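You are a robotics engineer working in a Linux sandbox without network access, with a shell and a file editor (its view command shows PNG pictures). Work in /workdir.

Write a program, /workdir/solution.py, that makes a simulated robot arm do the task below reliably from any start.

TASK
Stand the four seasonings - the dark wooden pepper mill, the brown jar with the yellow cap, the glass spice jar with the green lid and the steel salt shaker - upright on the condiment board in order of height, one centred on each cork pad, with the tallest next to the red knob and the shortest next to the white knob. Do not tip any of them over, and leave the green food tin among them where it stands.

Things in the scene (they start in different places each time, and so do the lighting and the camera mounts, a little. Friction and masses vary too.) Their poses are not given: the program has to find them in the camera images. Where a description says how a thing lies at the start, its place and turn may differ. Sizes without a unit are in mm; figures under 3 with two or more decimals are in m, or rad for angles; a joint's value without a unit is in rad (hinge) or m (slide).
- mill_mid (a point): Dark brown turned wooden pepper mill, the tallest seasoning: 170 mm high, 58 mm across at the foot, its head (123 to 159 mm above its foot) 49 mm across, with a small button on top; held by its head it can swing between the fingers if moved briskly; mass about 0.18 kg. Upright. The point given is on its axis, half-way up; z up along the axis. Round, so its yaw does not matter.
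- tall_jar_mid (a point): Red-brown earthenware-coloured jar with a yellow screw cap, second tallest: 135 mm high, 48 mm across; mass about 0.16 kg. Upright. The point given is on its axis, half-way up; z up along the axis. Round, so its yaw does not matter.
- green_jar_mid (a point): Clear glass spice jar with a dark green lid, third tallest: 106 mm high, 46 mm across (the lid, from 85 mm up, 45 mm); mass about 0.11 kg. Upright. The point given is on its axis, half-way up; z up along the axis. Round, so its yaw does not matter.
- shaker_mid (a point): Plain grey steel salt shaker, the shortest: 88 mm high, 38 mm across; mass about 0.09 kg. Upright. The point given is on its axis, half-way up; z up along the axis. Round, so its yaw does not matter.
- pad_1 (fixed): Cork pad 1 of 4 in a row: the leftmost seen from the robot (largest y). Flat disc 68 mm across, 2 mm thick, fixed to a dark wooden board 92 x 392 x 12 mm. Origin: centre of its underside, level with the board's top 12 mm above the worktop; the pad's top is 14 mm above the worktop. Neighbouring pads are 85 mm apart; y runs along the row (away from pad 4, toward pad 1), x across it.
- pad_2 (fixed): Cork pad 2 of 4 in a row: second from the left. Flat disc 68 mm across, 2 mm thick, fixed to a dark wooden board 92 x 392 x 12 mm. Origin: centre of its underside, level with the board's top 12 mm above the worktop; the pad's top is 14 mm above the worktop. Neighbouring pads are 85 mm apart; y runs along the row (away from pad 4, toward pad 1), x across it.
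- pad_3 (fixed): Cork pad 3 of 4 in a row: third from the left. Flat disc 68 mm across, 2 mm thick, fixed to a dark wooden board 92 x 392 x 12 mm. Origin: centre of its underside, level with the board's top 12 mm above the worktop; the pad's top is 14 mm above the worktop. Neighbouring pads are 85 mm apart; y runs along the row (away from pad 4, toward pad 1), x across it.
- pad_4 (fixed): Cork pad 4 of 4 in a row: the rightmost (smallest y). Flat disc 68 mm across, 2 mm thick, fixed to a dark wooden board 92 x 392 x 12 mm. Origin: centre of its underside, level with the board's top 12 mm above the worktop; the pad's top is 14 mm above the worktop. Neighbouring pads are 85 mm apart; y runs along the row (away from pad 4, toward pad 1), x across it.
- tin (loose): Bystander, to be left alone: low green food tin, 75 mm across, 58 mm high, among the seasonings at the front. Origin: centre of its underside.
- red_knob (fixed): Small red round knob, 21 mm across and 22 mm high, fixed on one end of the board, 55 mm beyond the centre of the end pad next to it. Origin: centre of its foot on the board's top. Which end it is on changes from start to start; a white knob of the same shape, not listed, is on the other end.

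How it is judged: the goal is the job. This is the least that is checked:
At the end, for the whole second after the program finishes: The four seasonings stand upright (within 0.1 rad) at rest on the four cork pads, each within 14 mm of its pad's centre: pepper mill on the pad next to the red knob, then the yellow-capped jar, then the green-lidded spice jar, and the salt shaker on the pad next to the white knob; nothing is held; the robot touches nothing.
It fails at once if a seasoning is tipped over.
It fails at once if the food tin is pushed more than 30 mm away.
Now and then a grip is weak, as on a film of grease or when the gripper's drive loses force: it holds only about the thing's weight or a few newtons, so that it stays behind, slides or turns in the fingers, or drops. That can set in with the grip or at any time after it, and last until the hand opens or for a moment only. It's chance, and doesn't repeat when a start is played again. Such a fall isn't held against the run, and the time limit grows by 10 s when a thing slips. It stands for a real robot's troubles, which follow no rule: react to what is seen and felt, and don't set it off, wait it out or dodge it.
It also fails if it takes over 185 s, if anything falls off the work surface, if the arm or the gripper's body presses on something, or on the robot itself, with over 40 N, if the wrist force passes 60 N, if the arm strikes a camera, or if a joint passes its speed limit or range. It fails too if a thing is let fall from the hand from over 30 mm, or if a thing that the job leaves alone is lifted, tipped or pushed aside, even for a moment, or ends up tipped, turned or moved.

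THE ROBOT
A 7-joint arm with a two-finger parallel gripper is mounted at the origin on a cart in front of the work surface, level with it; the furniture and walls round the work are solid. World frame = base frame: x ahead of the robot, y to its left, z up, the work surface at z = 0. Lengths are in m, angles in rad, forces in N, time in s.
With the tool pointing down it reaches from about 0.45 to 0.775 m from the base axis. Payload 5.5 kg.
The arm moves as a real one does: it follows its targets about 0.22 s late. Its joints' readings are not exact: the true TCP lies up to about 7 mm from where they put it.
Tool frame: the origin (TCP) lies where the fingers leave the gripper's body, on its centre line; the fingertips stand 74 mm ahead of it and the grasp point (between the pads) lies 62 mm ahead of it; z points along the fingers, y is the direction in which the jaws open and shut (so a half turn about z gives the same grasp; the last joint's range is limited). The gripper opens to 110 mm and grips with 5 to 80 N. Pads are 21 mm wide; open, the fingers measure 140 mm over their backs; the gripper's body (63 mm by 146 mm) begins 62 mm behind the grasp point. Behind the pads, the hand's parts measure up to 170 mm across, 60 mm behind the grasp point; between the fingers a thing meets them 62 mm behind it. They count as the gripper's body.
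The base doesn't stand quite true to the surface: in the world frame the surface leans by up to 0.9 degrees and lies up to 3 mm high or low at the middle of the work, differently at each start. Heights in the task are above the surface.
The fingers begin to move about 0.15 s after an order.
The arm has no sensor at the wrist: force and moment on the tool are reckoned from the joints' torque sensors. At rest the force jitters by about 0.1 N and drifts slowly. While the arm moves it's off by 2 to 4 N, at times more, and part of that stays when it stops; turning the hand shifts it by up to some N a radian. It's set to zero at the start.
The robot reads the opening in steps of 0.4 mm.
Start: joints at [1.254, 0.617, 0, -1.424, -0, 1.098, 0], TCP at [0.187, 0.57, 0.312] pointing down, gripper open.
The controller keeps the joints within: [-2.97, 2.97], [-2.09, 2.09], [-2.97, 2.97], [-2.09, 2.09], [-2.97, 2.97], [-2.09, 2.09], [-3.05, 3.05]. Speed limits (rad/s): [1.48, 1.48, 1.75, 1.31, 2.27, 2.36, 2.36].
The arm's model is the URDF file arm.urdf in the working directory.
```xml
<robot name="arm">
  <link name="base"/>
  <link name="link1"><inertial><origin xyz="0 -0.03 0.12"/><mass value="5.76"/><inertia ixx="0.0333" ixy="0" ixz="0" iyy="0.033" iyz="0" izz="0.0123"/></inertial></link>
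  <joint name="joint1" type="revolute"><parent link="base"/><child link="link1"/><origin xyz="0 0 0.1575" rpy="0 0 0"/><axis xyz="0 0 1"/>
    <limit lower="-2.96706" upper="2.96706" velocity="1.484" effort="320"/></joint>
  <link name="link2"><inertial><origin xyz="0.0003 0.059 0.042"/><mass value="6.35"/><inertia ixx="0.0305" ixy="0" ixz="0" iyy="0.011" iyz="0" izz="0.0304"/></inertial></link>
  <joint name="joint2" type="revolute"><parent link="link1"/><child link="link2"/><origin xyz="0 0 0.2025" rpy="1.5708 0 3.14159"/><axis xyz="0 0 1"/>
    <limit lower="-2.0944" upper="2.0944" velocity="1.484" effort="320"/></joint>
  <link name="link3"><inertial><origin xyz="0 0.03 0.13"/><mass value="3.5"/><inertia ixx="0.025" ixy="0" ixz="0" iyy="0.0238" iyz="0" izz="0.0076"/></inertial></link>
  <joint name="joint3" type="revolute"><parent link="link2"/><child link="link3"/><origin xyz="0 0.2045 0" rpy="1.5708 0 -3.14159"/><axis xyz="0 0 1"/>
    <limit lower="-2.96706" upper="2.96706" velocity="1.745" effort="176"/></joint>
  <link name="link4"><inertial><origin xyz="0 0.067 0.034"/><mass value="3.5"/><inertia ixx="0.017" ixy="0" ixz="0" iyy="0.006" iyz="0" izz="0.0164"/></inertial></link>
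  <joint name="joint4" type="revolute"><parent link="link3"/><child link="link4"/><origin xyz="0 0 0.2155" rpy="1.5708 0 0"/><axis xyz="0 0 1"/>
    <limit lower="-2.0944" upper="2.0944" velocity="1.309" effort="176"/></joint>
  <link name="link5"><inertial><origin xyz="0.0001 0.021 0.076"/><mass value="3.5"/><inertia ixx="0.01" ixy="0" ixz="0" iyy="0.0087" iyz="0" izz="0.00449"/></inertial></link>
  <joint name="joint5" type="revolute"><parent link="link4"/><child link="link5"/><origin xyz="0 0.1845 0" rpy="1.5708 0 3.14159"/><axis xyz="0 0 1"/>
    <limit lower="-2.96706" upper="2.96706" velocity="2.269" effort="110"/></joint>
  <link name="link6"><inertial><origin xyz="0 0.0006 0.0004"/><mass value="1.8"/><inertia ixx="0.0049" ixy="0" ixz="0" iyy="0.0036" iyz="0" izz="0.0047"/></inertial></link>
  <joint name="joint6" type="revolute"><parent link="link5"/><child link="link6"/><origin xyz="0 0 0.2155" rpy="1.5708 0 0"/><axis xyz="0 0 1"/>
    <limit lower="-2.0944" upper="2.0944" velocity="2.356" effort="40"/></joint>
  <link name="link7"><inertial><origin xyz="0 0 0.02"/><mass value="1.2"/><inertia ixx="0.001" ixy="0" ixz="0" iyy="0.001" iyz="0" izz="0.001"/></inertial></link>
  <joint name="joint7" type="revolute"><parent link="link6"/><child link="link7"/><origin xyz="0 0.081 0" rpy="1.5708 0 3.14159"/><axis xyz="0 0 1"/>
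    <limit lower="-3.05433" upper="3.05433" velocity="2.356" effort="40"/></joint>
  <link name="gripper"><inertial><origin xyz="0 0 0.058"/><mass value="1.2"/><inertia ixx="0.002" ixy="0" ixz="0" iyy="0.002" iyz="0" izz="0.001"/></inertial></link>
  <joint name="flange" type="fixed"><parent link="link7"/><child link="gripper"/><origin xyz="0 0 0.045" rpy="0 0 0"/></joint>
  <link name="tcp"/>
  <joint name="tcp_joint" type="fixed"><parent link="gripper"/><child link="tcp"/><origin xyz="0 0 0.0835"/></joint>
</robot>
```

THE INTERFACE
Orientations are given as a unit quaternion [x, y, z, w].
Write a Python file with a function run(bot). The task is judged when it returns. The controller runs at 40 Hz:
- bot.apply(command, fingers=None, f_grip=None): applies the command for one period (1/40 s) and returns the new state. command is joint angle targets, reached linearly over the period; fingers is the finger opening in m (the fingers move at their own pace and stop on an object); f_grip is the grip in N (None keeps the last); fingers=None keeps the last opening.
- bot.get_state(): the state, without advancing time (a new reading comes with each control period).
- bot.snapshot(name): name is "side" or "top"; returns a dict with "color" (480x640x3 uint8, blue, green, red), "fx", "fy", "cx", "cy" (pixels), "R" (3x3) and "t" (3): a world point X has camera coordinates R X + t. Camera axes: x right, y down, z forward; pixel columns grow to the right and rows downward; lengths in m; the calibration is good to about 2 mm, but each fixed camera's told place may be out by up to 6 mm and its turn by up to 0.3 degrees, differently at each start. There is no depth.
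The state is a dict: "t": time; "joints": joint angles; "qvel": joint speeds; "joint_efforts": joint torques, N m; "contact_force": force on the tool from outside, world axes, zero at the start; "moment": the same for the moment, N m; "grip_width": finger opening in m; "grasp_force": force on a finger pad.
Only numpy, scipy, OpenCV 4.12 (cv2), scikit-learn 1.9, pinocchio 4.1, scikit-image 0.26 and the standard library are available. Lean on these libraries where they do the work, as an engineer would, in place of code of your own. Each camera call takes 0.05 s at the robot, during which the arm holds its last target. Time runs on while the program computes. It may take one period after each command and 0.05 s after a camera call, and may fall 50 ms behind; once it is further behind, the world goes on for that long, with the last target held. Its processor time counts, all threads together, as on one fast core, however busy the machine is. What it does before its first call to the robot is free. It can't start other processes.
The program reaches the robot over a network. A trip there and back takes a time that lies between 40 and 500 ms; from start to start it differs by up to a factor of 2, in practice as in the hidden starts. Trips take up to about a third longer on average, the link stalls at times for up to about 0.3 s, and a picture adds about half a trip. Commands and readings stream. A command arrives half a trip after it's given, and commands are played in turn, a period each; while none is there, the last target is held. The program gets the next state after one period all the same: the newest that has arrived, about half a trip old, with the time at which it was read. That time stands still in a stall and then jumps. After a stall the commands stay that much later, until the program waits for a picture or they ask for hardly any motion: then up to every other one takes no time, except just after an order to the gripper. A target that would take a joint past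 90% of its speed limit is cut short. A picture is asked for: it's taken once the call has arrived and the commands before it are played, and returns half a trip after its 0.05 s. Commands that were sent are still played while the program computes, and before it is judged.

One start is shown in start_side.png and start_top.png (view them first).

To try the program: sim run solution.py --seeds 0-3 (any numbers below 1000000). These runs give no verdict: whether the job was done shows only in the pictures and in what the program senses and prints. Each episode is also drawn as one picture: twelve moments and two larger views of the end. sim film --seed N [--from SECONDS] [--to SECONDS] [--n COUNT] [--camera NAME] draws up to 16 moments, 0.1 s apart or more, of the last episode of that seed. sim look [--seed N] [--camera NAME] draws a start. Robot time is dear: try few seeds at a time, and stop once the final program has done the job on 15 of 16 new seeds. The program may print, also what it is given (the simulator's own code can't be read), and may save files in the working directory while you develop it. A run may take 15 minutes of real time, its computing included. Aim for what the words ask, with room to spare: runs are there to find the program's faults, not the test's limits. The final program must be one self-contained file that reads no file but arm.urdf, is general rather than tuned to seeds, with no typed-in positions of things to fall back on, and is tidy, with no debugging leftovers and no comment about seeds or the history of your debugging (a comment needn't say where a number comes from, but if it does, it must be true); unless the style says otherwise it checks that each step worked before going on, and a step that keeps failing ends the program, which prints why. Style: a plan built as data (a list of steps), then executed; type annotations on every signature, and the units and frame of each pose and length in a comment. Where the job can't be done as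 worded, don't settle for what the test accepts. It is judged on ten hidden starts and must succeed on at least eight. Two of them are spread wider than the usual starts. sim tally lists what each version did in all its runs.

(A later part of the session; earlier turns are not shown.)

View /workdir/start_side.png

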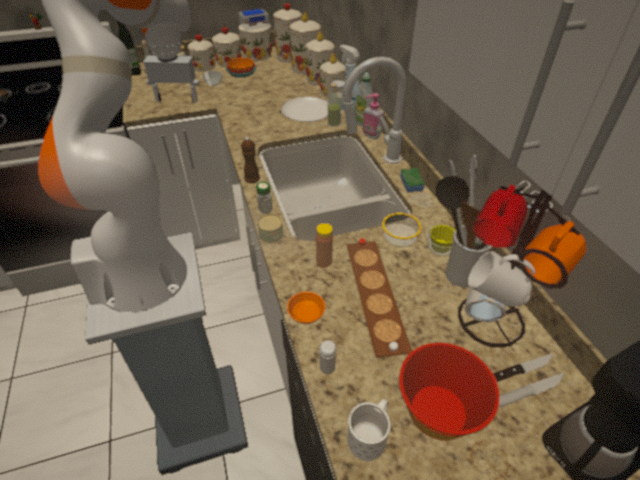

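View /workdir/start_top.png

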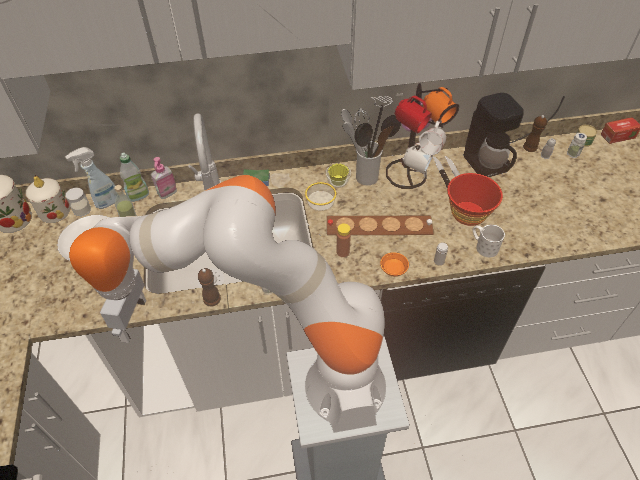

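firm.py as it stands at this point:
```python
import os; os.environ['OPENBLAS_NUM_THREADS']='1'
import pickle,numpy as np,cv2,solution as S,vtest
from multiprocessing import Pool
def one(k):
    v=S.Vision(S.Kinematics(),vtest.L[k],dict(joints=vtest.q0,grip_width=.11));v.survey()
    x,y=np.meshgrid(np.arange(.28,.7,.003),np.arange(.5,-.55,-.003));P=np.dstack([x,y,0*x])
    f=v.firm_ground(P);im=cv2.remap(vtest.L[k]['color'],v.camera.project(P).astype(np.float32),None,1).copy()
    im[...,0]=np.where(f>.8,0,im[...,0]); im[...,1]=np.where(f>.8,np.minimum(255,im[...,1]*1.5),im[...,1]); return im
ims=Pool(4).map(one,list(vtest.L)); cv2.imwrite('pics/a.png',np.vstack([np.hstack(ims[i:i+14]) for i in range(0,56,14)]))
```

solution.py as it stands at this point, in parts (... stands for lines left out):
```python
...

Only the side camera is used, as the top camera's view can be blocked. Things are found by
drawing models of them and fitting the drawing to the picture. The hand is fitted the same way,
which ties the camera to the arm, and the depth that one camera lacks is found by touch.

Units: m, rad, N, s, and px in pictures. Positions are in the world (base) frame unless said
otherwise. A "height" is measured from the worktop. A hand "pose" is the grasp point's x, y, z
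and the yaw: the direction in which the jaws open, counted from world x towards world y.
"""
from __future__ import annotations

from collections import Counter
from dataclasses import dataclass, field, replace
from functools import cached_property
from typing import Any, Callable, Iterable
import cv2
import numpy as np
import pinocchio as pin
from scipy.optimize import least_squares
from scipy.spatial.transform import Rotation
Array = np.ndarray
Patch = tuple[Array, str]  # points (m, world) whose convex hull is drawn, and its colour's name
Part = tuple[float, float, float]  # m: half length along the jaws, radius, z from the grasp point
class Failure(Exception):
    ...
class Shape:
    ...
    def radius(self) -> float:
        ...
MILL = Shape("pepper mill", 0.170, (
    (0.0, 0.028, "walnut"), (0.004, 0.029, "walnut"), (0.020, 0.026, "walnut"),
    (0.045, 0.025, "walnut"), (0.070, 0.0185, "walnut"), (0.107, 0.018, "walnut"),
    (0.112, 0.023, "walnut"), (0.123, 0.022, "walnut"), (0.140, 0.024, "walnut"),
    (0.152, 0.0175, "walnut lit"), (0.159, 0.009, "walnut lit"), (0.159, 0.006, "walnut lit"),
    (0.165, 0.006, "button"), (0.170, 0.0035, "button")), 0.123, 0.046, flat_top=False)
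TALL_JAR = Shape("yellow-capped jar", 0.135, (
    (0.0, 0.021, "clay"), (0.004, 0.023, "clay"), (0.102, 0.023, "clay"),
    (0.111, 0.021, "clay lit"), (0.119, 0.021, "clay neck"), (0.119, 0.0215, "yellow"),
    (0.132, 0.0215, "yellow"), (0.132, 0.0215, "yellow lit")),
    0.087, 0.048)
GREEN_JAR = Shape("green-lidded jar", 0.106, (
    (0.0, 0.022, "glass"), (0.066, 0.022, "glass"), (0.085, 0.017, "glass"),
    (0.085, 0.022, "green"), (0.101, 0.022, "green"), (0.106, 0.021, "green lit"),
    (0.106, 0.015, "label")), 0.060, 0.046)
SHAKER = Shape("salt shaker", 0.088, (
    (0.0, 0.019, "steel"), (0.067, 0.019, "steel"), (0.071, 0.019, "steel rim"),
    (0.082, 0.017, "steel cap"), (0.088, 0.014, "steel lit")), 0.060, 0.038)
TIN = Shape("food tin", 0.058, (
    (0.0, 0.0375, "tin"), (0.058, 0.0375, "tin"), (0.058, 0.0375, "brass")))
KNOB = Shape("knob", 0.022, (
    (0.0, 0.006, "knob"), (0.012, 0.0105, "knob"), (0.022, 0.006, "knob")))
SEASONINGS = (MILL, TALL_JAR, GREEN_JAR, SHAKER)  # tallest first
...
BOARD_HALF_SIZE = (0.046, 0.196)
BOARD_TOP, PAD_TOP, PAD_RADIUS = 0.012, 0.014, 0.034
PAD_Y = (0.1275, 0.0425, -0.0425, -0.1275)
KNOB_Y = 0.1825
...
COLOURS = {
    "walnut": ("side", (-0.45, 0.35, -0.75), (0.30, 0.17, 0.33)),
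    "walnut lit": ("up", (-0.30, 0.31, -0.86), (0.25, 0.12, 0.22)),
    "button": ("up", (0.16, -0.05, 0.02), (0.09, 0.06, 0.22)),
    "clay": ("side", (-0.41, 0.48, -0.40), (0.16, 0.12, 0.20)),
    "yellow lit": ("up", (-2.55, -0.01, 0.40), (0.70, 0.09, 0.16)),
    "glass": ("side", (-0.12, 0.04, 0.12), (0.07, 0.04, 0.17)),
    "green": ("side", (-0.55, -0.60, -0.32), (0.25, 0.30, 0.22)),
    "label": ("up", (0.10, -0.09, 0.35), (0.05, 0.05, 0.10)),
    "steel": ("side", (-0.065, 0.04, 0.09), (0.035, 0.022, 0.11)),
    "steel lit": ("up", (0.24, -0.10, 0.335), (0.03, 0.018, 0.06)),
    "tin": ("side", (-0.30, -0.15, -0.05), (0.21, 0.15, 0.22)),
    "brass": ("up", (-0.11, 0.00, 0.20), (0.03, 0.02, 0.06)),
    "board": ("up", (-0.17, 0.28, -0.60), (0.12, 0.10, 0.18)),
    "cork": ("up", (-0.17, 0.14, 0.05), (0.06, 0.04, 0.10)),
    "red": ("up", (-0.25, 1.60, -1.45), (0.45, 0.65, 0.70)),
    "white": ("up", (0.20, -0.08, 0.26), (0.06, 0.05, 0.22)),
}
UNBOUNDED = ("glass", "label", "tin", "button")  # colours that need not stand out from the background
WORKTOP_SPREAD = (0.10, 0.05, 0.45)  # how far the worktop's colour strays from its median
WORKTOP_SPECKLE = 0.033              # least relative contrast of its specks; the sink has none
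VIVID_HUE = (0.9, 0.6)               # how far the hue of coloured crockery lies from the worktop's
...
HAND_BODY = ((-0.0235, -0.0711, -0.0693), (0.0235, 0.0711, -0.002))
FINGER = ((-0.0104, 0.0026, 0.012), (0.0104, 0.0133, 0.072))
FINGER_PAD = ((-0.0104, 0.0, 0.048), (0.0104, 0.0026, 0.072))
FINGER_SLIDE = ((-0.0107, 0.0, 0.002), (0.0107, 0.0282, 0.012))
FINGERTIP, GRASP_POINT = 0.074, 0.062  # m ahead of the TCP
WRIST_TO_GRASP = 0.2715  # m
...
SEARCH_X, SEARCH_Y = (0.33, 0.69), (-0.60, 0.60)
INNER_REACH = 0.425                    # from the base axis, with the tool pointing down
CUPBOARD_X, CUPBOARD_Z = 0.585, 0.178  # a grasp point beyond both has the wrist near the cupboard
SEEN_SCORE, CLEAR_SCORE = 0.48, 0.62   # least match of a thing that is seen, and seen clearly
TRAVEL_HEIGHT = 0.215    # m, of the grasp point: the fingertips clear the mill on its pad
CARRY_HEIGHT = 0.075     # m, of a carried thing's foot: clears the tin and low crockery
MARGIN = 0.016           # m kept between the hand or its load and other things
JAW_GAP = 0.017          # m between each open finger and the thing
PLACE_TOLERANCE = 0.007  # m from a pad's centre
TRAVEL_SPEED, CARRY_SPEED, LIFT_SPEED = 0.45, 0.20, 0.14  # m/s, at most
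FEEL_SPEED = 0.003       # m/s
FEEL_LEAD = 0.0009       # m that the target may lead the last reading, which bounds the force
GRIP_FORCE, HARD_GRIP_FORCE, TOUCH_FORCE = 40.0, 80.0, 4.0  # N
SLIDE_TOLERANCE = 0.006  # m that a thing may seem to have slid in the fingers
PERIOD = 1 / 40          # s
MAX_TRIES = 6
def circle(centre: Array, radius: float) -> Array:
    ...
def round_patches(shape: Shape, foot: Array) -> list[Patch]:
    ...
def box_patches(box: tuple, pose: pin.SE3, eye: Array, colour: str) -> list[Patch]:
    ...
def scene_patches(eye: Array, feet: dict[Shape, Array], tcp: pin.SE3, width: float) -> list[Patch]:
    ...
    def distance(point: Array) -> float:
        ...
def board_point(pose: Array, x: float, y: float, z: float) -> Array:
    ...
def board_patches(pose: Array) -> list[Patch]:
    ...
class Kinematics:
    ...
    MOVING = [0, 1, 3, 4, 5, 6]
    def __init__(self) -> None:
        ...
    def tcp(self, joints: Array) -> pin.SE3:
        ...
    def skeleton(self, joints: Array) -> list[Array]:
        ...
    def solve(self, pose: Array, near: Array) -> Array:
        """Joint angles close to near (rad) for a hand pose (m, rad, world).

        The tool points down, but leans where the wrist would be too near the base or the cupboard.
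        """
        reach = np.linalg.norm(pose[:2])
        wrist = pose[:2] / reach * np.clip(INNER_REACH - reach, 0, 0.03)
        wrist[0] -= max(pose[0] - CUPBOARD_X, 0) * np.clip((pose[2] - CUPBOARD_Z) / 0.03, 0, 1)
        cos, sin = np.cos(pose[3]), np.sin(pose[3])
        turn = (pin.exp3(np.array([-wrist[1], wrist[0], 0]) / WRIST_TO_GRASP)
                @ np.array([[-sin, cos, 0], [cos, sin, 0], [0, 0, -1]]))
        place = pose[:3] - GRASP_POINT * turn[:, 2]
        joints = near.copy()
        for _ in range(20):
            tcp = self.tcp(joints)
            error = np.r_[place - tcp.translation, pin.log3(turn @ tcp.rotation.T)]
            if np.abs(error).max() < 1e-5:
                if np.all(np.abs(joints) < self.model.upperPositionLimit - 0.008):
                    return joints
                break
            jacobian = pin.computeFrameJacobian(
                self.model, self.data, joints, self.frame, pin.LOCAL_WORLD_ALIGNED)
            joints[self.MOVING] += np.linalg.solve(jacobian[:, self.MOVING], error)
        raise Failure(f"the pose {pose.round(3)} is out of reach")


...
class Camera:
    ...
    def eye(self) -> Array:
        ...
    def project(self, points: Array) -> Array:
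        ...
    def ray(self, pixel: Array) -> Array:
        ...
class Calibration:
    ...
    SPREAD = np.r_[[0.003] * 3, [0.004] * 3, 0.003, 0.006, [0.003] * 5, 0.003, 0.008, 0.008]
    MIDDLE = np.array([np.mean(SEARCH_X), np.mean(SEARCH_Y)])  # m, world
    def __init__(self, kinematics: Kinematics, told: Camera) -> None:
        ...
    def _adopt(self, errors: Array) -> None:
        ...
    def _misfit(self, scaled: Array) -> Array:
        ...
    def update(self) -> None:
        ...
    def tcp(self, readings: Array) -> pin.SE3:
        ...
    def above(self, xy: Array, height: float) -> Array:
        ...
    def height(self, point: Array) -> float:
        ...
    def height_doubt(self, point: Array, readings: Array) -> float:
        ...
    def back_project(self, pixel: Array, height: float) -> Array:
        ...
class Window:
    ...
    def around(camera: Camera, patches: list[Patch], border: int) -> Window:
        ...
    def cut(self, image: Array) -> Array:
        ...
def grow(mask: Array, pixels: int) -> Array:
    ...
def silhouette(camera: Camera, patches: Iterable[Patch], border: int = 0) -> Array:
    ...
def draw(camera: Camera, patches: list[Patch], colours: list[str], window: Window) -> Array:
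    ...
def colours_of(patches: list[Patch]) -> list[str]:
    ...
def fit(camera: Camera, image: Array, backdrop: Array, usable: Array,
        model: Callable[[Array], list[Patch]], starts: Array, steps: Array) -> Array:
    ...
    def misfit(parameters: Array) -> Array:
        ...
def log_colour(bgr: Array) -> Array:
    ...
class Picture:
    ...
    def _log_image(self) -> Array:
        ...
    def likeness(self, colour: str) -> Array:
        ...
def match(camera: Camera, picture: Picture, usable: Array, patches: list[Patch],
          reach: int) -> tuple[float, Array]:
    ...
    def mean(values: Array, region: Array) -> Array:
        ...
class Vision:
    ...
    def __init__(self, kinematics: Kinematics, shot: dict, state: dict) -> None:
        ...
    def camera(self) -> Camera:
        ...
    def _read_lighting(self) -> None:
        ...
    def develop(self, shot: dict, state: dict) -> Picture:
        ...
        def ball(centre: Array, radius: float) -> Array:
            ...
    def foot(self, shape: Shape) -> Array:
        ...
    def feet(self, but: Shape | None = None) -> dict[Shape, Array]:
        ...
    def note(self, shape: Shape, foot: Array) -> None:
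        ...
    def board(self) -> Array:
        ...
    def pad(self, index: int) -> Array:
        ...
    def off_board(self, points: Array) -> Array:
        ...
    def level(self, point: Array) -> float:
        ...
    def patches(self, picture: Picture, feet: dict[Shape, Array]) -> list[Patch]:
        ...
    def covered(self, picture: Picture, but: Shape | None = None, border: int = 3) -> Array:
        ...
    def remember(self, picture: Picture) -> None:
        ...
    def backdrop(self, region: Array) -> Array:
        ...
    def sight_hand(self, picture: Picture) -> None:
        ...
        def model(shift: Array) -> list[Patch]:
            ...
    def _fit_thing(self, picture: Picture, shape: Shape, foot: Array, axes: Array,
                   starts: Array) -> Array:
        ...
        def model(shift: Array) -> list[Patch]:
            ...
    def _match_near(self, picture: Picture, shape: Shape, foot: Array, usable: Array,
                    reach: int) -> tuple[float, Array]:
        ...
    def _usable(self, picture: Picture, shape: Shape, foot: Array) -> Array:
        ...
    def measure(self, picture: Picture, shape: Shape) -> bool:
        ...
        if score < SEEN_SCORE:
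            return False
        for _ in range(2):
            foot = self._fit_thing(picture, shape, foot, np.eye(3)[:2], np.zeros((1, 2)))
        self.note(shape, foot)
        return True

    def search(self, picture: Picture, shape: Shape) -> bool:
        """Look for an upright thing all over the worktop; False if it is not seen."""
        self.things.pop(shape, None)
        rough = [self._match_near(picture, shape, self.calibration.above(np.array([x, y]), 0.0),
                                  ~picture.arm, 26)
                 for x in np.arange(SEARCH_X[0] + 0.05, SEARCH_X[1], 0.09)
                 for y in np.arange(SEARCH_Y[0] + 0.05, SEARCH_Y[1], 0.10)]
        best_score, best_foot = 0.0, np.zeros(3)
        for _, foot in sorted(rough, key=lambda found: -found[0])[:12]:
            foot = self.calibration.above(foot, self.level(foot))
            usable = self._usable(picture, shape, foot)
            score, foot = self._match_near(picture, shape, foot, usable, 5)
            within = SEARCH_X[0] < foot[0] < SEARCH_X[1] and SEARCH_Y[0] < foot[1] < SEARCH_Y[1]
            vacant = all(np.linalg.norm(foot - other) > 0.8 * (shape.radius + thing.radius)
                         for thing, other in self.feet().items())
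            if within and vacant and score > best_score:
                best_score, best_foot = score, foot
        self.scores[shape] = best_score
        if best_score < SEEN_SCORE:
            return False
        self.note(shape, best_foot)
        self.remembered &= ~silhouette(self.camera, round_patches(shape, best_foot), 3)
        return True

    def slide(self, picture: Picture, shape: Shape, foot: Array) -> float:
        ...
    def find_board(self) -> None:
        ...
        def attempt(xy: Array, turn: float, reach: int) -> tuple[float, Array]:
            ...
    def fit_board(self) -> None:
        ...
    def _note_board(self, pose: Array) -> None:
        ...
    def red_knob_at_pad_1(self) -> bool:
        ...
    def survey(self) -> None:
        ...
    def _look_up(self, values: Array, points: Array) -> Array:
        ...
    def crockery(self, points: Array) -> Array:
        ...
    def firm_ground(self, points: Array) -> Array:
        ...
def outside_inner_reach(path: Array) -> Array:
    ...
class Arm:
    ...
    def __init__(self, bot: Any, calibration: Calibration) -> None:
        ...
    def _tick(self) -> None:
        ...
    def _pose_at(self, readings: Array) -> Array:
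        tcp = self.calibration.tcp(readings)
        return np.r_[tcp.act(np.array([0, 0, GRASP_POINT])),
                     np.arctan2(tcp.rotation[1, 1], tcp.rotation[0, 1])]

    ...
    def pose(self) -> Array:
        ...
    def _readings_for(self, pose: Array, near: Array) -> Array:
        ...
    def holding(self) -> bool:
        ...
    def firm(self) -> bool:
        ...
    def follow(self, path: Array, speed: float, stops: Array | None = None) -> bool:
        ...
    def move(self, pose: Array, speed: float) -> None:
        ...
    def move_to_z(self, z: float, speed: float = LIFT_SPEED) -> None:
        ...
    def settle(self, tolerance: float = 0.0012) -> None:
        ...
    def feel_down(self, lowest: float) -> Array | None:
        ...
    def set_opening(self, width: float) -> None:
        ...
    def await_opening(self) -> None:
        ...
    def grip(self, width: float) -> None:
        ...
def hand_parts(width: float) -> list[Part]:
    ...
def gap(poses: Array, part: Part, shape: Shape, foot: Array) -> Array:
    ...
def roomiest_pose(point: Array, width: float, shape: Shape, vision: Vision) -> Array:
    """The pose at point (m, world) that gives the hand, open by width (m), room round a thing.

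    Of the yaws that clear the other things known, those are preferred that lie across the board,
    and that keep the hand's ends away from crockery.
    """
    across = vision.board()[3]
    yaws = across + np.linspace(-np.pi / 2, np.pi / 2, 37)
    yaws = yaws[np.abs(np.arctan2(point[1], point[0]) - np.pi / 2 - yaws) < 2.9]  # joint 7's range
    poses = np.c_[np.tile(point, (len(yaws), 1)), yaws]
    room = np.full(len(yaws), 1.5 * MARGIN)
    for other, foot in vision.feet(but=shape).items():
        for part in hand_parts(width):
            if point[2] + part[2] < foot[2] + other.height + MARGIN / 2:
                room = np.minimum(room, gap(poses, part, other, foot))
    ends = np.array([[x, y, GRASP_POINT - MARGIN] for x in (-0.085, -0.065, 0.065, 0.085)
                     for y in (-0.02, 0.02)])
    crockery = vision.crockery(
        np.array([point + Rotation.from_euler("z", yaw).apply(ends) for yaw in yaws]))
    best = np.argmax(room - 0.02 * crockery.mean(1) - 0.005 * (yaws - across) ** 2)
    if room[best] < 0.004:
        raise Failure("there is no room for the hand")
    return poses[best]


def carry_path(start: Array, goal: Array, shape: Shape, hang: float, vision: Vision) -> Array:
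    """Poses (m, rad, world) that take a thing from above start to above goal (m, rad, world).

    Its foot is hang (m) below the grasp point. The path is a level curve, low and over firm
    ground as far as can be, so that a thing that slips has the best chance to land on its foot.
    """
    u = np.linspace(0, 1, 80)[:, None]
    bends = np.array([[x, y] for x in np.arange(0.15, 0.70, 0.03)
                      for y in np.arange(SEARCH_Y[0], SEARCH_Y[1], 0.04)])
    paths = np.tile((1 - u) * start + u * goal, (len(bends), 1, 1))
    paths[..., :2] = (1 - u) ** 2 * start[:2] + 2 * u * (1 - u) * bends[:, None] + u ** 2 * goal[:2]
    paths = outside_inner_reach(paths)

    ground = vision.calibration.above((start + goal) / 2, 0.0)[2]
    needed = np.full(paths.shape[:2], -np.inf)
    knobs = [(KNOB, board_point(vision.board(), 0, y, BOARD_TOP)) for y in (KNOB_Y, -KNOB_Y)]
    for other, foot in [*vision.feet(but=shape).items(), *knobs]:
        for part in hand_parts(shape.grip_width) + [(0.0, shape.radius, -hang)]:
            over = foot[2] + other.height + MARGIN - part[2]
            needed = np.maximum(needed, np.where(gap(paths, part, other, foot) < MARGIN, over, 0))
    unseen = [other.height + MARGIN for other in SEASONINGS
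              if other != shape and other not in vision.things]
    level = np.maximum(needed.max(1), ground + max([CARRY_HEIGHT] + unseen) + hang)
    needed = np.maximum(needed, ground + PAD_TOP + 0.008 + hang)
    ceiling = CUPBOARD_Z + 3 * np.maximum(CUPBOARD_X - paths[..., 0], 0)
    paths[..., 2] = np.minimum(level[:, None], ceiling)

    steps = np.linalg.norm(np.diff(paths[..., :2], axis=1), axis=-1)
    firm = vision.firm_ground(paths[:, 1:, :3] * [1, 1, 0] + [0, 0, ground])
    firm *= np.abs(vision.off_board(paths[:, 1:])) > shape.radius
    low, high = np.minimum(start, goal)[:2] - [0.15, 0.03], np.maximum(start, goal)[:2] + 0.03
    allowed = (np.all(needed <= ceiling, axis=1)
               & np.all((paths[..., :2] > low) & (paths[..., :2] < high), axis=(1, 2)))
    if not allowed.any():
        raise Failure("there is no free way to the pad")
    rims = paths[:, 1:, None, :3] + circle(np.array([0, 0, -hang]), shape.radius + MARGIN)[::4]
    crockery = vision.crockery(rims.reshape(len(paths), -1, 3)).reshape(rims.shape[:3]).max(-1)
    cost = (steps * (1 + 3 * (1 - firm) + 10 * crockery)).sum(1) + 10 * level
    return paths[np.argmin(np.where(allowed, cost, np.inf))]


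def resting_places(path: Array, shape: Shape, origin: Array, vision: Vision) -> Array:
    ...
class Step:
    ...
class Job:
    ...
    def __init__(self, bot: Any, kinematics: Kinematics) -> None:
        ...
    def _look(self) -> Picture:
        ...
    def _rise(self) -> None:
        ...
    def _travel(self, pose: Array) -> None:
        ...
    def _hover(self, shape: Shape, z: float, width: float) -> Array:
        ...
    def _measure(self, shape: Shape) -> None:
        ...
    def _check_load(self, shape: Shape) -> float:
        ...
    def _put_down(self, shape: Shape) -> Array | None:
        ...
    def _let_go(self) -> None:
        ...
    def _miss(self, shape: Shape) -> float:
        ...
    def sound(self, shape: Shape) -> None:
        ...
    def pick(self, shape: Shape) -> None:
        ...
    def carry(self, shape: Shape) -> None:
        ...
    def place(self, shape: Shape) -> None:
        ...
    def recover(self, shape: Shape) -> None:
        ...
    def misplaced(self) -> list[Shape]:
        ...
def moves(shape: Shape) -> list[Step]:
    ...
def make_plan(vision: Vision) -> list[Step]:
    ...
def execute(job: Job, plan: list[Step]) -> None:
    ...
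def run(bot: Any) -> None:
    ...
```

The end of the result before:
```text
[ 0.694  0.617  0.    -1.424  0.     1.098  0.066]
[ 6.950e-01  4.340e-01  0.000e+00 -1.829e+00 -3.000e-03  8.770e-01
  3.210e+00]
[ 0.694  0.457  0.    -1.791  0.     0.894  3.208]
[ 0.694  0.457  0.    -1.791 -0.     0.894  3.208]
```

```bash
cd /workdir; python - <<'E'
s=open('solution.py').read()
def rep(a,b):
    global s
    assert s.count(a)==1,(s.count(a),a); s=s.replace(a,b)
rep("[[-sin, cos, 0], [cos, sin, 0], [0, 0, -1]]","[[sin, -cos, 0], [-cos, -sin, 0], [0, 0, -1]]")
rep("np.arctan2(tcp.rotation[1, 1], tcp.rotation[0, 1])","np.arctan2(-tcp.rotation[1, 1], -tcp.rotation[0, 1])")
rep("and the yaw: the direction in which the jaws open, counted from world x towards world y.","and the yaw: the direction of the jaws (the tool's -y), counted from world x towards world y.")
rep('''    yaws = yaws[np.abs(np.arctan2(point[1], point[0]) - np.pi / 2 - yaws) < 2.9]  # joint 7's range
    poses = np.c_[np.tile(point, (len(yaws), 1)), yaws]
''','''    poses = np.c_[np.tile(point, (len(yaws), 1)), yaws]
    poses = poses[np.abs(last_joint(poses)) < 2.85]
    yaws = poses[:, 3]
''')
rep('''def gap(''','''def last_joint(poses: Array) -> Array:
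    """The angle (rad) that joint 7 has at poses (m, rad, world)."""
    return np.arctan2(poses[..., 1], poses[..., 0]) - np.pi / 2 - poses[..., 3]


def gap(''')
rep("    allowed = (np.all(needed <= ceiling, axis=1)","    allowed = (np.all((needed <= ceiling) & (np.abs(last_joint(paths)) < 3.0), axis=1)")
open('solution.py','w').write(s)
E
python vtest.py | sed 's/ ([-0-9. ]*)//g' | head -56
```

View /workdir/pics/b.png

```text
100 2.8s  | pep 0.90/0.53 | yel 0.94/0.12 | gre 0.92/0.35 | sal 0.85/0.23 | foo 0.84/0.13 y-0.1/0.0 h75 y0.4/0.0 h75 y-0.1/0.0 h78 y-0.1/0.0 h88
101 2.6s  | pep 0.88/0.62 | yel 0.94/0.13 | gre 0.91/0.32 | sal 0.90/0.33 | foo 0.90/0.13 y0.1/0.0 h75 y-0.2/-0.1 h75 y-0.2/0.0 h75 y-0.2/0.0 h165
102 2.6s  | pep 0.85/0.47 | yel 0.91/0.11 | gre 0.85/0.26 | sal 0.87/0.41 | foo 0.86/0.13 y-0.1/0.0 h75 y-0.1/0.0 h75 y-0.1/-0.1 h75 y-0.1/0.0 h75
103 2.8s  | pep 0.90/0.53 | yel 0.90/0.10 | gre 0.91/0.31 | sal 0.87/0.32 | foo 0.88/0.13 y0.0/0.0 h75 y0.0/0.0 h75 y0.0/0.0 h75 y0.0/0.0 h75
104 2.8s  | pep 0.88/0.59 | yel 0.93/0.12 | gre 0.93/0.28 | sal 0.91/0.46 | foo 0.87/0.13 y-1.0/0.0 h75 y-0.2/0.0 h75 y-0.2/0.0 h75 y-0.2/0.2 h75
105 2.7s  | pep 0.89/0.52 | yel 0.93/0.11 | gre 0.66/0.38 | sal 0.92/0.36 | foo 0.85/0.16 y-0.0/0.0 h75 y0.2/0.1 h75 y-0.0/0.0 h75 y-0.0/0.0 h75
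106 2.8s  | pep 0.89/0.55 | yel 0.94/0.13 | gre 0.91/0.47 | sal 0.85/0.19 | foo 0.88/0.18 y0.0/0.0 h75 y-0.8/-0.1 h75 y0.0/0.0 h75 y0.0/0.0 h88
107 2.6s  | pep 0.91/0.54 | yel 0.95/0.11 | gre 0.94/0.35 | sal 0.90/0.26 | foo 0.89/0.13 y0.1/0.2 h75 y0.1/0.0 h75 y0.1/0.0 h75 y0.1/0.0 h75
108 3.0s  | pep 0.88/0.52 | yel 0.95/0.17 | gre 0.90/0.28 | sal 0.84/0.34 | foo 0.85/0.13 y-0.0/0.0 h75 y-0.2/0.1 h75 y-0.2/0.0 h78 y-0.2/0.0 h88
109 3.0s  | pep 0.89/0.48 | yel 0.93/0.12 | gre 0.88/0.42 | sal 0.91/0.36 | foo 0.81/0.21 y0.1/0.0 h75 y-0.1/0.0 h75 y-0.1/0.0 h75 y-0.1/0.0 h75
110 2.7s  | pep 0.87/0.62 | yel 0.94/0.15 | gre 0.91/0.28 | sal 0.71/0.42 | foo 0.56/0.14 y0.0/-0.2 h75 y-0.3/0.0 h75 y-0.3/0.0 h75 y-0.3/0.0 h75
111 2.9s  | pep 0.81/0.55 | yel 0.89/0.10 | gre 0.87/0.35 | sal 0.88/0.36 | foo 0.87/0.23 y0.0/0.0 h75 y-0.2/0.2 h118 y-0.2/-0.3 h75 y-0.2/-0.1 h165
112 2.9s  | pep 0.85/0.67 | yel 0.90/0.11 | gre 0.54/0.54 | sal 0.70/0.39 | foo 0.83/0.21 y-0.1/0.1 h75 y-0.1/0.0 h75 y-0.1/0.0 h75 y-0.1/0.0 h78
113 3.1s  | pep 0.89/0.56 | yel 0.92/0.12 | gre 0.92/0.32 | sal 0.89/0.36 | foo 0.84/0.13 y-0.3/0.0 h75 y-0.2/0.0 h75 y-0.1/0.0 h88 y-0.2/0.1 h75
114 2.8s  | pep 0.89/0.55 | yel 0.90/0.12 | gre 0.90/0.39 | sal 0.85/0.34 | foo 0.82/0.20 y0.1/0.0 h75 y0.1/0.0 h75 y0.1/0.0 h75 y0.1/0.0 h75
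115 2.9s  | pep 0.89/0.51 | yel 0.93/0.11 | gre 0.88/0.35 | sal 0.90/0.28 | foo 0.92/0.13 y0.1/0.7 h75 y-0.1/0.0 h75 y-0.1/0.0 h75 y-0.1/0.0 h75
116 2.8s  | pep 0.87/0.55 | yel 0.93/0.12 | gre 0.91/0.45 | sal 0.82/0.25 | foo 0.87/0.20 y0.0/0.0 h75 y0.0/0.0 h75 y0.0/0.0 h75 y0.0/0.0 h75
117 2.9s  | pep 0.70/0.69 | yel 0.91/0.12 | gre 0.80/0.28 | sal 0.86/0.39 | foo 0.90/0.16 y-0.0/-0.5 h75 y-0.0/0.0 h75 y-0.0/0.0 h75 y-0.0/-0.1 h75
118 2.7s  | pep 0.88/0.50 | yel 0.90/0.13 | gre 0.93/0.33 | sal 0.89/0.23 | foo 0.83/0.16 y-0.2/-0.1 h75 y-0.1/0.0 h75 y-0.1/0.0 h75 y-0.1/0.0 h75
119 2.8s  | pep 0.89/0.49 | yel 0.92/0.14 | gre 0.91/0.32 | sal 0.36/0.00 ---UNSEEN--- | foo 0.89/0.15 y-0.7/-0.3 h104 y0.3/0.0 h104 y-0.2/0.0 h104
120 3.3s  | pep 0.89/0.50 | yel 0.89/0.12 | gre 0.91/0.28 | sal 0.36/0.00 ---UNSEEN--- | foo 0.84/0.16 y0.6/0.0 h104 y-0.1/0.0 h104 y-0.1/0.0 h104
121 3.0s  | pep 0.91/0.55 | yel 0.93/0.12 | gre 0.90/0.28 | sal 0.34/0.00 ---UNSEEN--- | foo 0.84/0.17 y0.0/-0.1 h104 y0.0/0.0 h104 y0.0/0.0 h104
122 2.9s  | pep 0.68/0.60 | yel 0.95/0.12 | gre 0.90/0.40 | sal 0.89/0.32 | foo 0.89/0.15 y-0.2/0.0 h75 y-0.2/0.0 h75 y-0.2/0.0 h75 y-0.2/0.0 h75
123 2.9s  | pep 0.82/0.60 | yel 0.93/0.12 | gre 0.91/0.26 | sal 0.85/0.40 | foo 0.83/0.13 y0.0/0.0 h75 y-0.3/0.0 h88 y-0.3/0.0 h75 y-0.3/0.1 h75
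124 2.9s  | pep 0.91/0.52 | yel 0.94/0.09 | gre 0.88/0.29 | sal 0.87/0.28 | foo 0.87/0.13 y-0.0/0.0 h75 y-0.0/0.0 h75 y-0.0/0.0 h75 y-0.0/0.0 h75
125 2.9s  | pep 0.89/0.51 | yel 0.93/0.12 | gre 0.88/0.37 | sal 0.81/0.24 | foo 0.88/0.13 y-0.1/0.0 h75 y-0.1/-0.2 h75 y-0.1/0.0 h75 y-0.1/0.0 h75
126 2.8s  | pep 0.90/0.51 | yel 0.93/0.11 | gre 0.91/0.34 | sal 0.87/0.27 | foo 0.84/0.16 y0.0/0.0 h75 y0.0/0.0 h75 y0.0/0.0 h75 y0.0/0.0 h88
127 2.6s  | pep 0.88/0.52 | yel 0.93/0.12 | gre 0.90/0.34 | sal 0.92/0.32 | foo 0.90/0.18 y0.0/0.1 h75 y0.2/0.0 h78 y0.0/0.0 h75 y0.0/0.0 h75
128 3.0s  | pep 0.90/0.62 | yel 0.91/0.12 | gre 0.89/0.27 | sal 0.88/0.31 | foo 0.82/0.13 y-0.4/0.0 h75 y-0.3/0.2 h75 y-0.3/0.0 h75 y-0.3/0.0 h75
129 3.0s  | pep 0.91/0.55 | yel 0.88/0.13 | gre 0.92/0.27 | sal 0.92/0.33 | foo 0.92/0.16 y0.0/0.0 h75 y0.0/0.0 h75 y0.0/0.0 h75 y0.0/0.0 h75
130 3.0s  | pep 0.83/0.66 | yel 0.91/0.12 | gre 0.86/0.38 | sal 0.91/0.40 | foo 0.92/0.15 y-0.0/0.0 h75 y-0.1/-0.1 h75 y-0.0/0.0 h75 y-0.1/0.0 h75
131 2.8s  | pep 0.89/0.65 | yel 0.93/0.12 | gre 0.89/0.34 | sal 0.87/0.28 | foo 0.83/0.13 y0.2/0.0 h75 y-0.4/0.0 h75 y-0.4/0.0 h75 y-0.4/0.0 h75
132 2.6s  | pep 0.70/0.59 | yel 0.95/0.15 | gre 0.91/0.28 | sal 0.91/0.28 | foo 0.90/0.21 y0.5/0.0 h75 y0.0/0.1 h75 y0.0/0.0 h75 y0.0/0.0 h75
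133 2.5s  | pep 0.79/0.65 | yel 0.88/0.11 | gre 0.83/0.47 | sal 0.93/0.42 | foo 0.79/0.21 y0.7/0.3 h75 y0.2/0.0 h75 y0.1/0.0 h75 y0.1/0.1 h75
134 2.5s  | pep 0.85/0.60 | yel 0.71/0.13 | gre 0.89/0.44 | sal 0.80/0.24 | foo 0.87/0.18 y-0.3/0.0 h75 y-0.2/0.0 h136 y-0.2/0.0 h75 y-0.2/0.0 h75
135 3.1s  | pep 0.84/0.48 | yel 0.85/0.16 | gre 0.90/0.27 | sal 0.45/0.00 ---UNSEEN--- | foo 0.47/0.00 ---UNSEEN--- y0.5/0.0 h104 y0.3/0.0 h104 y-0.0/0.0 h104
136 2.4s  | pep 0.90/0.40 | yel 0.90/0.11 | gre 0.90/0.30 | sal 0.89/0.12 | foo 0.82/0.12 y0.4/0.0 h75 y-0.0/0.0 h75 y-0.0/0.0 h75 y-0.0/0.0 h75
137 2.7s  | pep 0.84/0.49 | yel 0.84/0.08 | gre 0.86/0.32 | sal 0.90/0.22 | foo 0.89/0.12 y0.1/0.0 h75 y0.1/0.3 h75 y0.1/0.0 h75 y0.1/0.0 h75
138 2.8s  | pep 0.87/0.55 | yel 0.87/0.11 | gre 0.89/0.33 | sal 0.91/0.36 | foo 0.82/0.16 y0.4/1.0 h75 y-0.0/0.0 h75 y-0.1/0.0 h75 y0.1/0.0 h75
139 2.9s  | pep 0.86/0.59 | yel 0.92/0.12 | gre 0.90/0.34 | sal 0.91/0.34 | foo 0.87/0.22 y0.0/0.0 h75 y-0.1/0.2 h75 y-0.1/0.0 h75 y-0.1/0.0 h75
140 2.3s  | pep 0.89/0.61 | yel 0.94/0.13 | gre 0.91/0.28 | sal 0.88/0.47 | foo 0.91/0.15 y-0.4/0.3 h75 y-0.4/-0.2 h75 y-0.4/0.0 h75 y-0.4/0.0 h75
141 2.6s  | pep 0.77/0.40 | yel 0.93/0.13 | gre 0.88/0.23 | sal 0.78/0.41 | foo 0.73/0.18 y-0.1/0.0 h75 y-0.1/0.0 h75 y-0.1/0.0 h75 y-0.1/0.0 h75
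142 2.6s  | pep 0.87/0.50 | yel 0.92/0.10 | gre 0.92/0.34 | sal 0.34/0.00 ---UNSEEN--- | foo 0.91/0.13 y-0.1/0.0 h104 y-0.1/0.0 h104 y-0.1/0.0 h104
143 2.7s  | pep 0.90/0.50 | yel 0.93/0.13 | gre 0.90/0.27 | sal 0.92/0.36 | foo 0.83/0.14 y0.1/0.3 h75 y-0.0/0.0 h75 y-0.0/0.0 h75 y-0.0/-0.1 h75
144 2.5s  | pep 0.84/0.59 | yel 0.92/0.11 | gre 0.94/0.34 | sal 0.91/0.24 | foo 0.82/0.15 y-0.0/0.0 h75 y-0.2/0.2 h75 y-0.2/0.0 h75 y-0.2/0.0 h75
145 2.6s  | pep 0.88/0.54 | yel 0.93/0.11 | gre 0.88/0.35 | sal 0.68/0.35 | foo 0.91/0.15 y-0.3/0.0 h75 y-0.3/0.0 h75 y-0.3/0.0 h75 y-0.3/0.0 h75
146 3.1s  | pep 0.88/0.49 | yel 0.91/0.12 | gre 0.88/0.27 | sal 0.81/0.39 | foo 0.84/0.14 y-0.2/0.0 h75 y-0.4/0.0 h75 y-0.1/0.0 h75 y-0.1/0.1 h75
147 2.7s  | pep 0.75/0.48 | yel 0.90/0.13 | gre 0.93/0.46 | sal 0.91/0.26 | foo 0.89/0.17 y-0.3/0.0 h75 y-0.1/0.0 h75 y-0.1/0.0 h75 y-0.1/0.0 h75
0 3.0s  | pep 0.89/0.61 | yel 0.94/0.12 | gre 0.91/0.29 | sal 0.64/0.42 | foo 0.87/0.13 y0.2/0.0 h75 y-0.2/0.0 h75 y-0.2/0.0 h75 y-0.2/0.0 h75
1 2.9s  | pep 0.89/0.57 | yel 0.90/0.16 | gre 0.78/0.28 | sal 0.91/0.32 | foo 0.83/0.23 y0.0/0.8 h75 y0.0/0.0 h75 y0.0/0.0 h75 y0.0/0.0 h75
2 2.8s  | pep 0.87/0.57 | yel 0.94/0.12 | gre 0.78/0.39 | sal 0.69/0.38 | foo 0.50/0.15 y-0.3/0.0 h75 y-0.3/0.0 h75 y-0.3/0.0 h75 y-0.3/0.0 h75
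3 2.9s  | pep 0.90/0.50 | yel 0.93/0.10 | gre 0.89/0.31 | sal 0.82/0.36 | foo 0.82/0.13 y0.3/0.0 h75 y-0.0/0.0 h75 y-0.0/0.0 h75 y-0.0/0.0 h75
4 2.8s  | pep 0.81/0.50 | yel 0.89/0.12 | gre 0.77/0.34 | sal 0.81/0.33 | foo 0.91/0.13 y-0.2/0.0 h75 y-0.1/0.1 h75 y-0.1/0.0 h75 y-0.1/0.0 h75
5 2.9s  | pep 0.90/0.51 | yel 0.91/0.14 | gre 0.90/0.35 | sal 0.35/0.00 ---UNSEEN--- | foo 0.90/0.14 y0.6/0.0 h104 y-0.0/0.0 h104 y-0.0/0.0 h104
6 2.9s  | pep 0.89/0.54 | yel 0.93/0.11 | gre 0.90/0.31 | sal 0.88/0.34 | foo 0.84/0.18 y0.2/-0.1 h75 y0.1/-0.1 h75 y0.1/0.0 h75 y0.1/0.0 h75
7 3.0s  | pep 0.93/0.50 | yel 0.93/0.10 | gre 0.88/0.43 | sal 0.91/0.33 | foo 0.89/0.18 y-0.1/0.0 h75 y-0.1/0.0 h75 y-0.1/0.0 h75 y-0.1/0.0 h75
```

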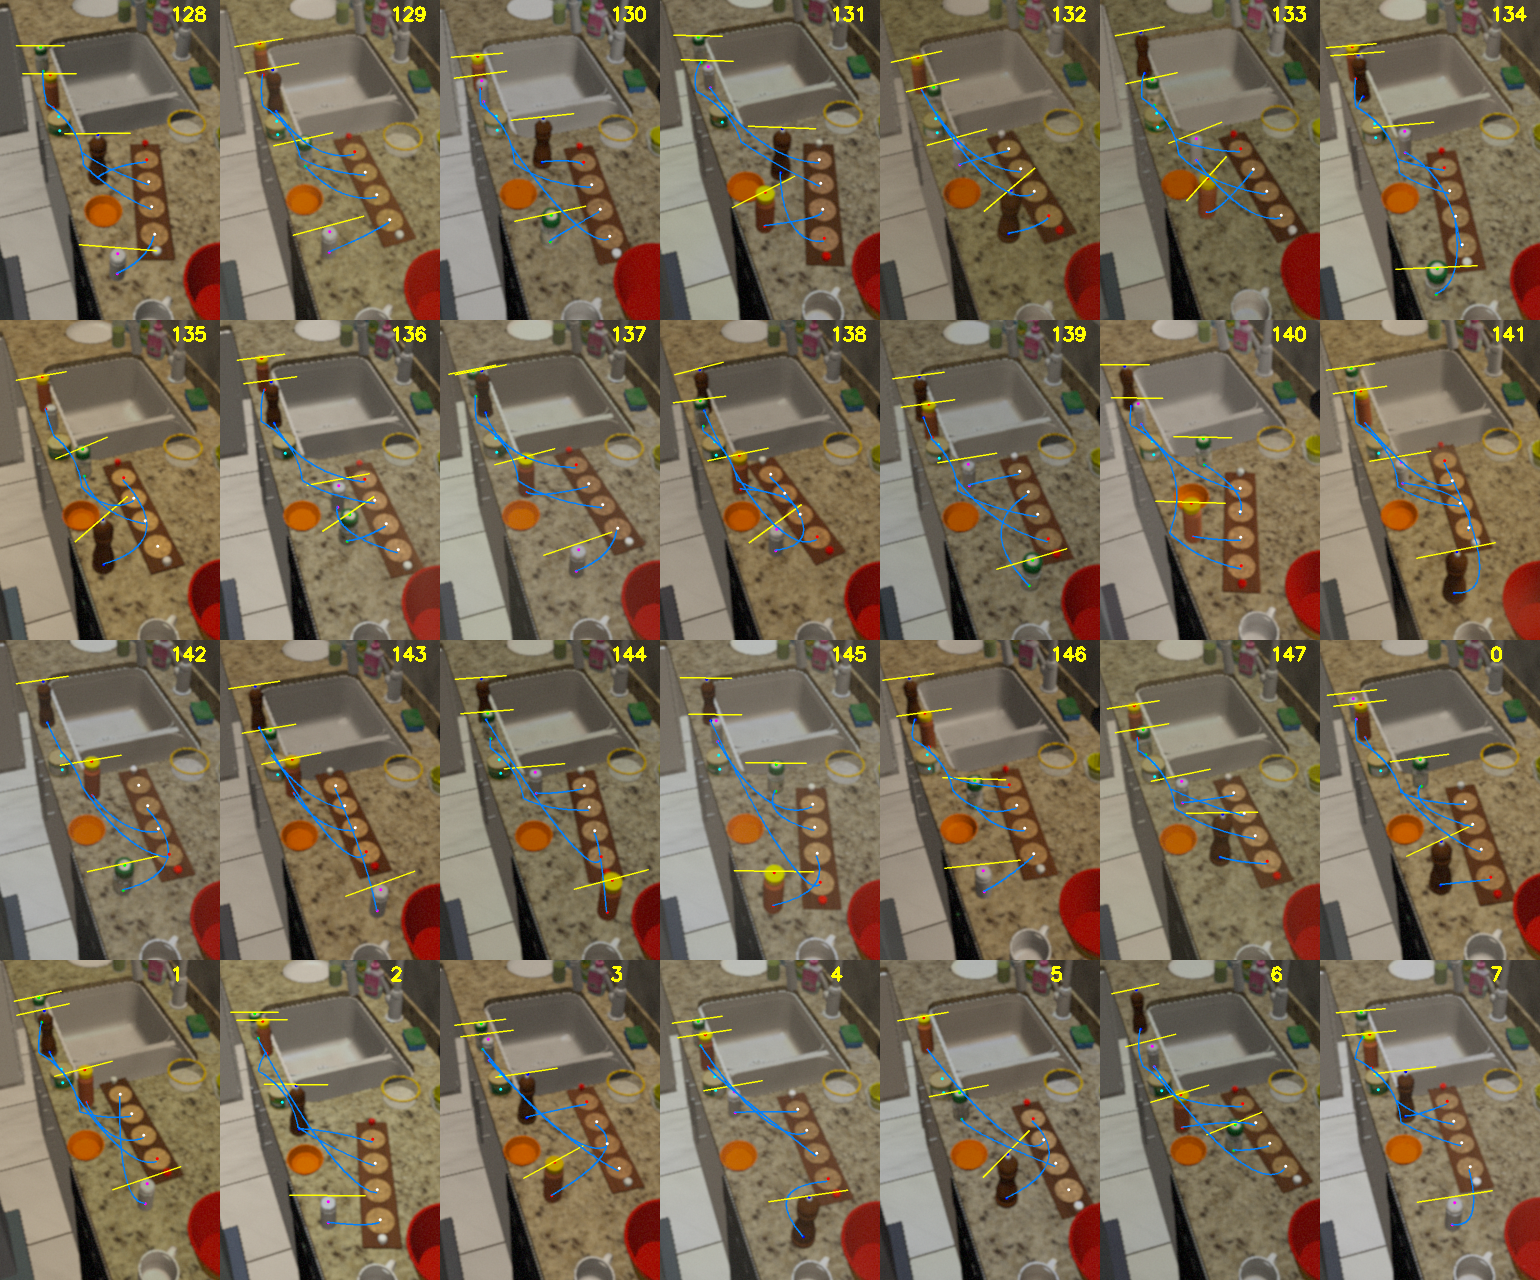

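```bash
cd /workdir; python - <<'E'
s=open('solution.py').read()
def rep(a,b):
    global s
    assert s.count(a)==1,(s.count(a),a); s=s.replace(a,b)
rep("+ 10 * crockery)).sum(1) + 10 * level","+ 5 * crockery)).sum(1) + 25 * level")
rep('''            if within and vacant and score > best_score:
                best_score, best_foot = score, foot
''','''            if within and vacant and score > best_score and not self._bare_board(picture, shape, foot):
                best_score, best_foot = score, foot
''')
rep('''    def search(self''','''    def _bare_board(self, picture: Picture, shape: Shape, foot: Array) -> bool:
        """Whether a seeming thing at foot (m, world) is just the board, as it was at the start."""
        outline = silhouette(self.camera, round_patches(shape, foot))
        unchanged = np.abs(picture.image - self.first.image)[outline].mean() < 10
        return bool(unchanged and self.off_board(foot) < shape.radius / 2)

    def search(self''')
open('solution.py','w').write(s)
E
python vtest.py | sed 's/ ([-0-9. ]*)//g' | head -56 | awk '{print $1,$5,$11,$14,$(NF-6),$(NF-4),$(NF-2),$NF}' | column -c 200
python - <<'E'
import numpy as np,solution as S,vtest,cv2
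k=S.Kinematics();ims=[]
for key in ('135','112','145','2'):
    v=S.Vision(k,vtest.L[key],dict(joints=vtest.q0,grip_width=.11));S.SEEN_SCORE=.3;v.survey();f=v.foot(S.SHAKER);u=v.camera.project(f).astype(int);sl=np.s_[u[1]-45:u[1]+15,u[0]-25:u[0]+25]
    ims.append(np.hstack([v.first.image[sl]*1.3]+[np.dstack([255*x[sl]]*3) for x in (v.first.likeness('steel'),v.first.likeness('steel lit'),v._usable(v.first,S.SHAKER,f)*1.,S.silhouette(v.camera,S.round_patches(S.SHAKER,f))*1.)]))
cv2.imwrite('pics/a.png',cv2.resize(np.clip(np.vstack(ims),0,255).astype(np.uint8),None,fx=5,fy=5,interpolation=0))
E
```

View /workdir/pics/a.png

```text
bash: column: command not found
```

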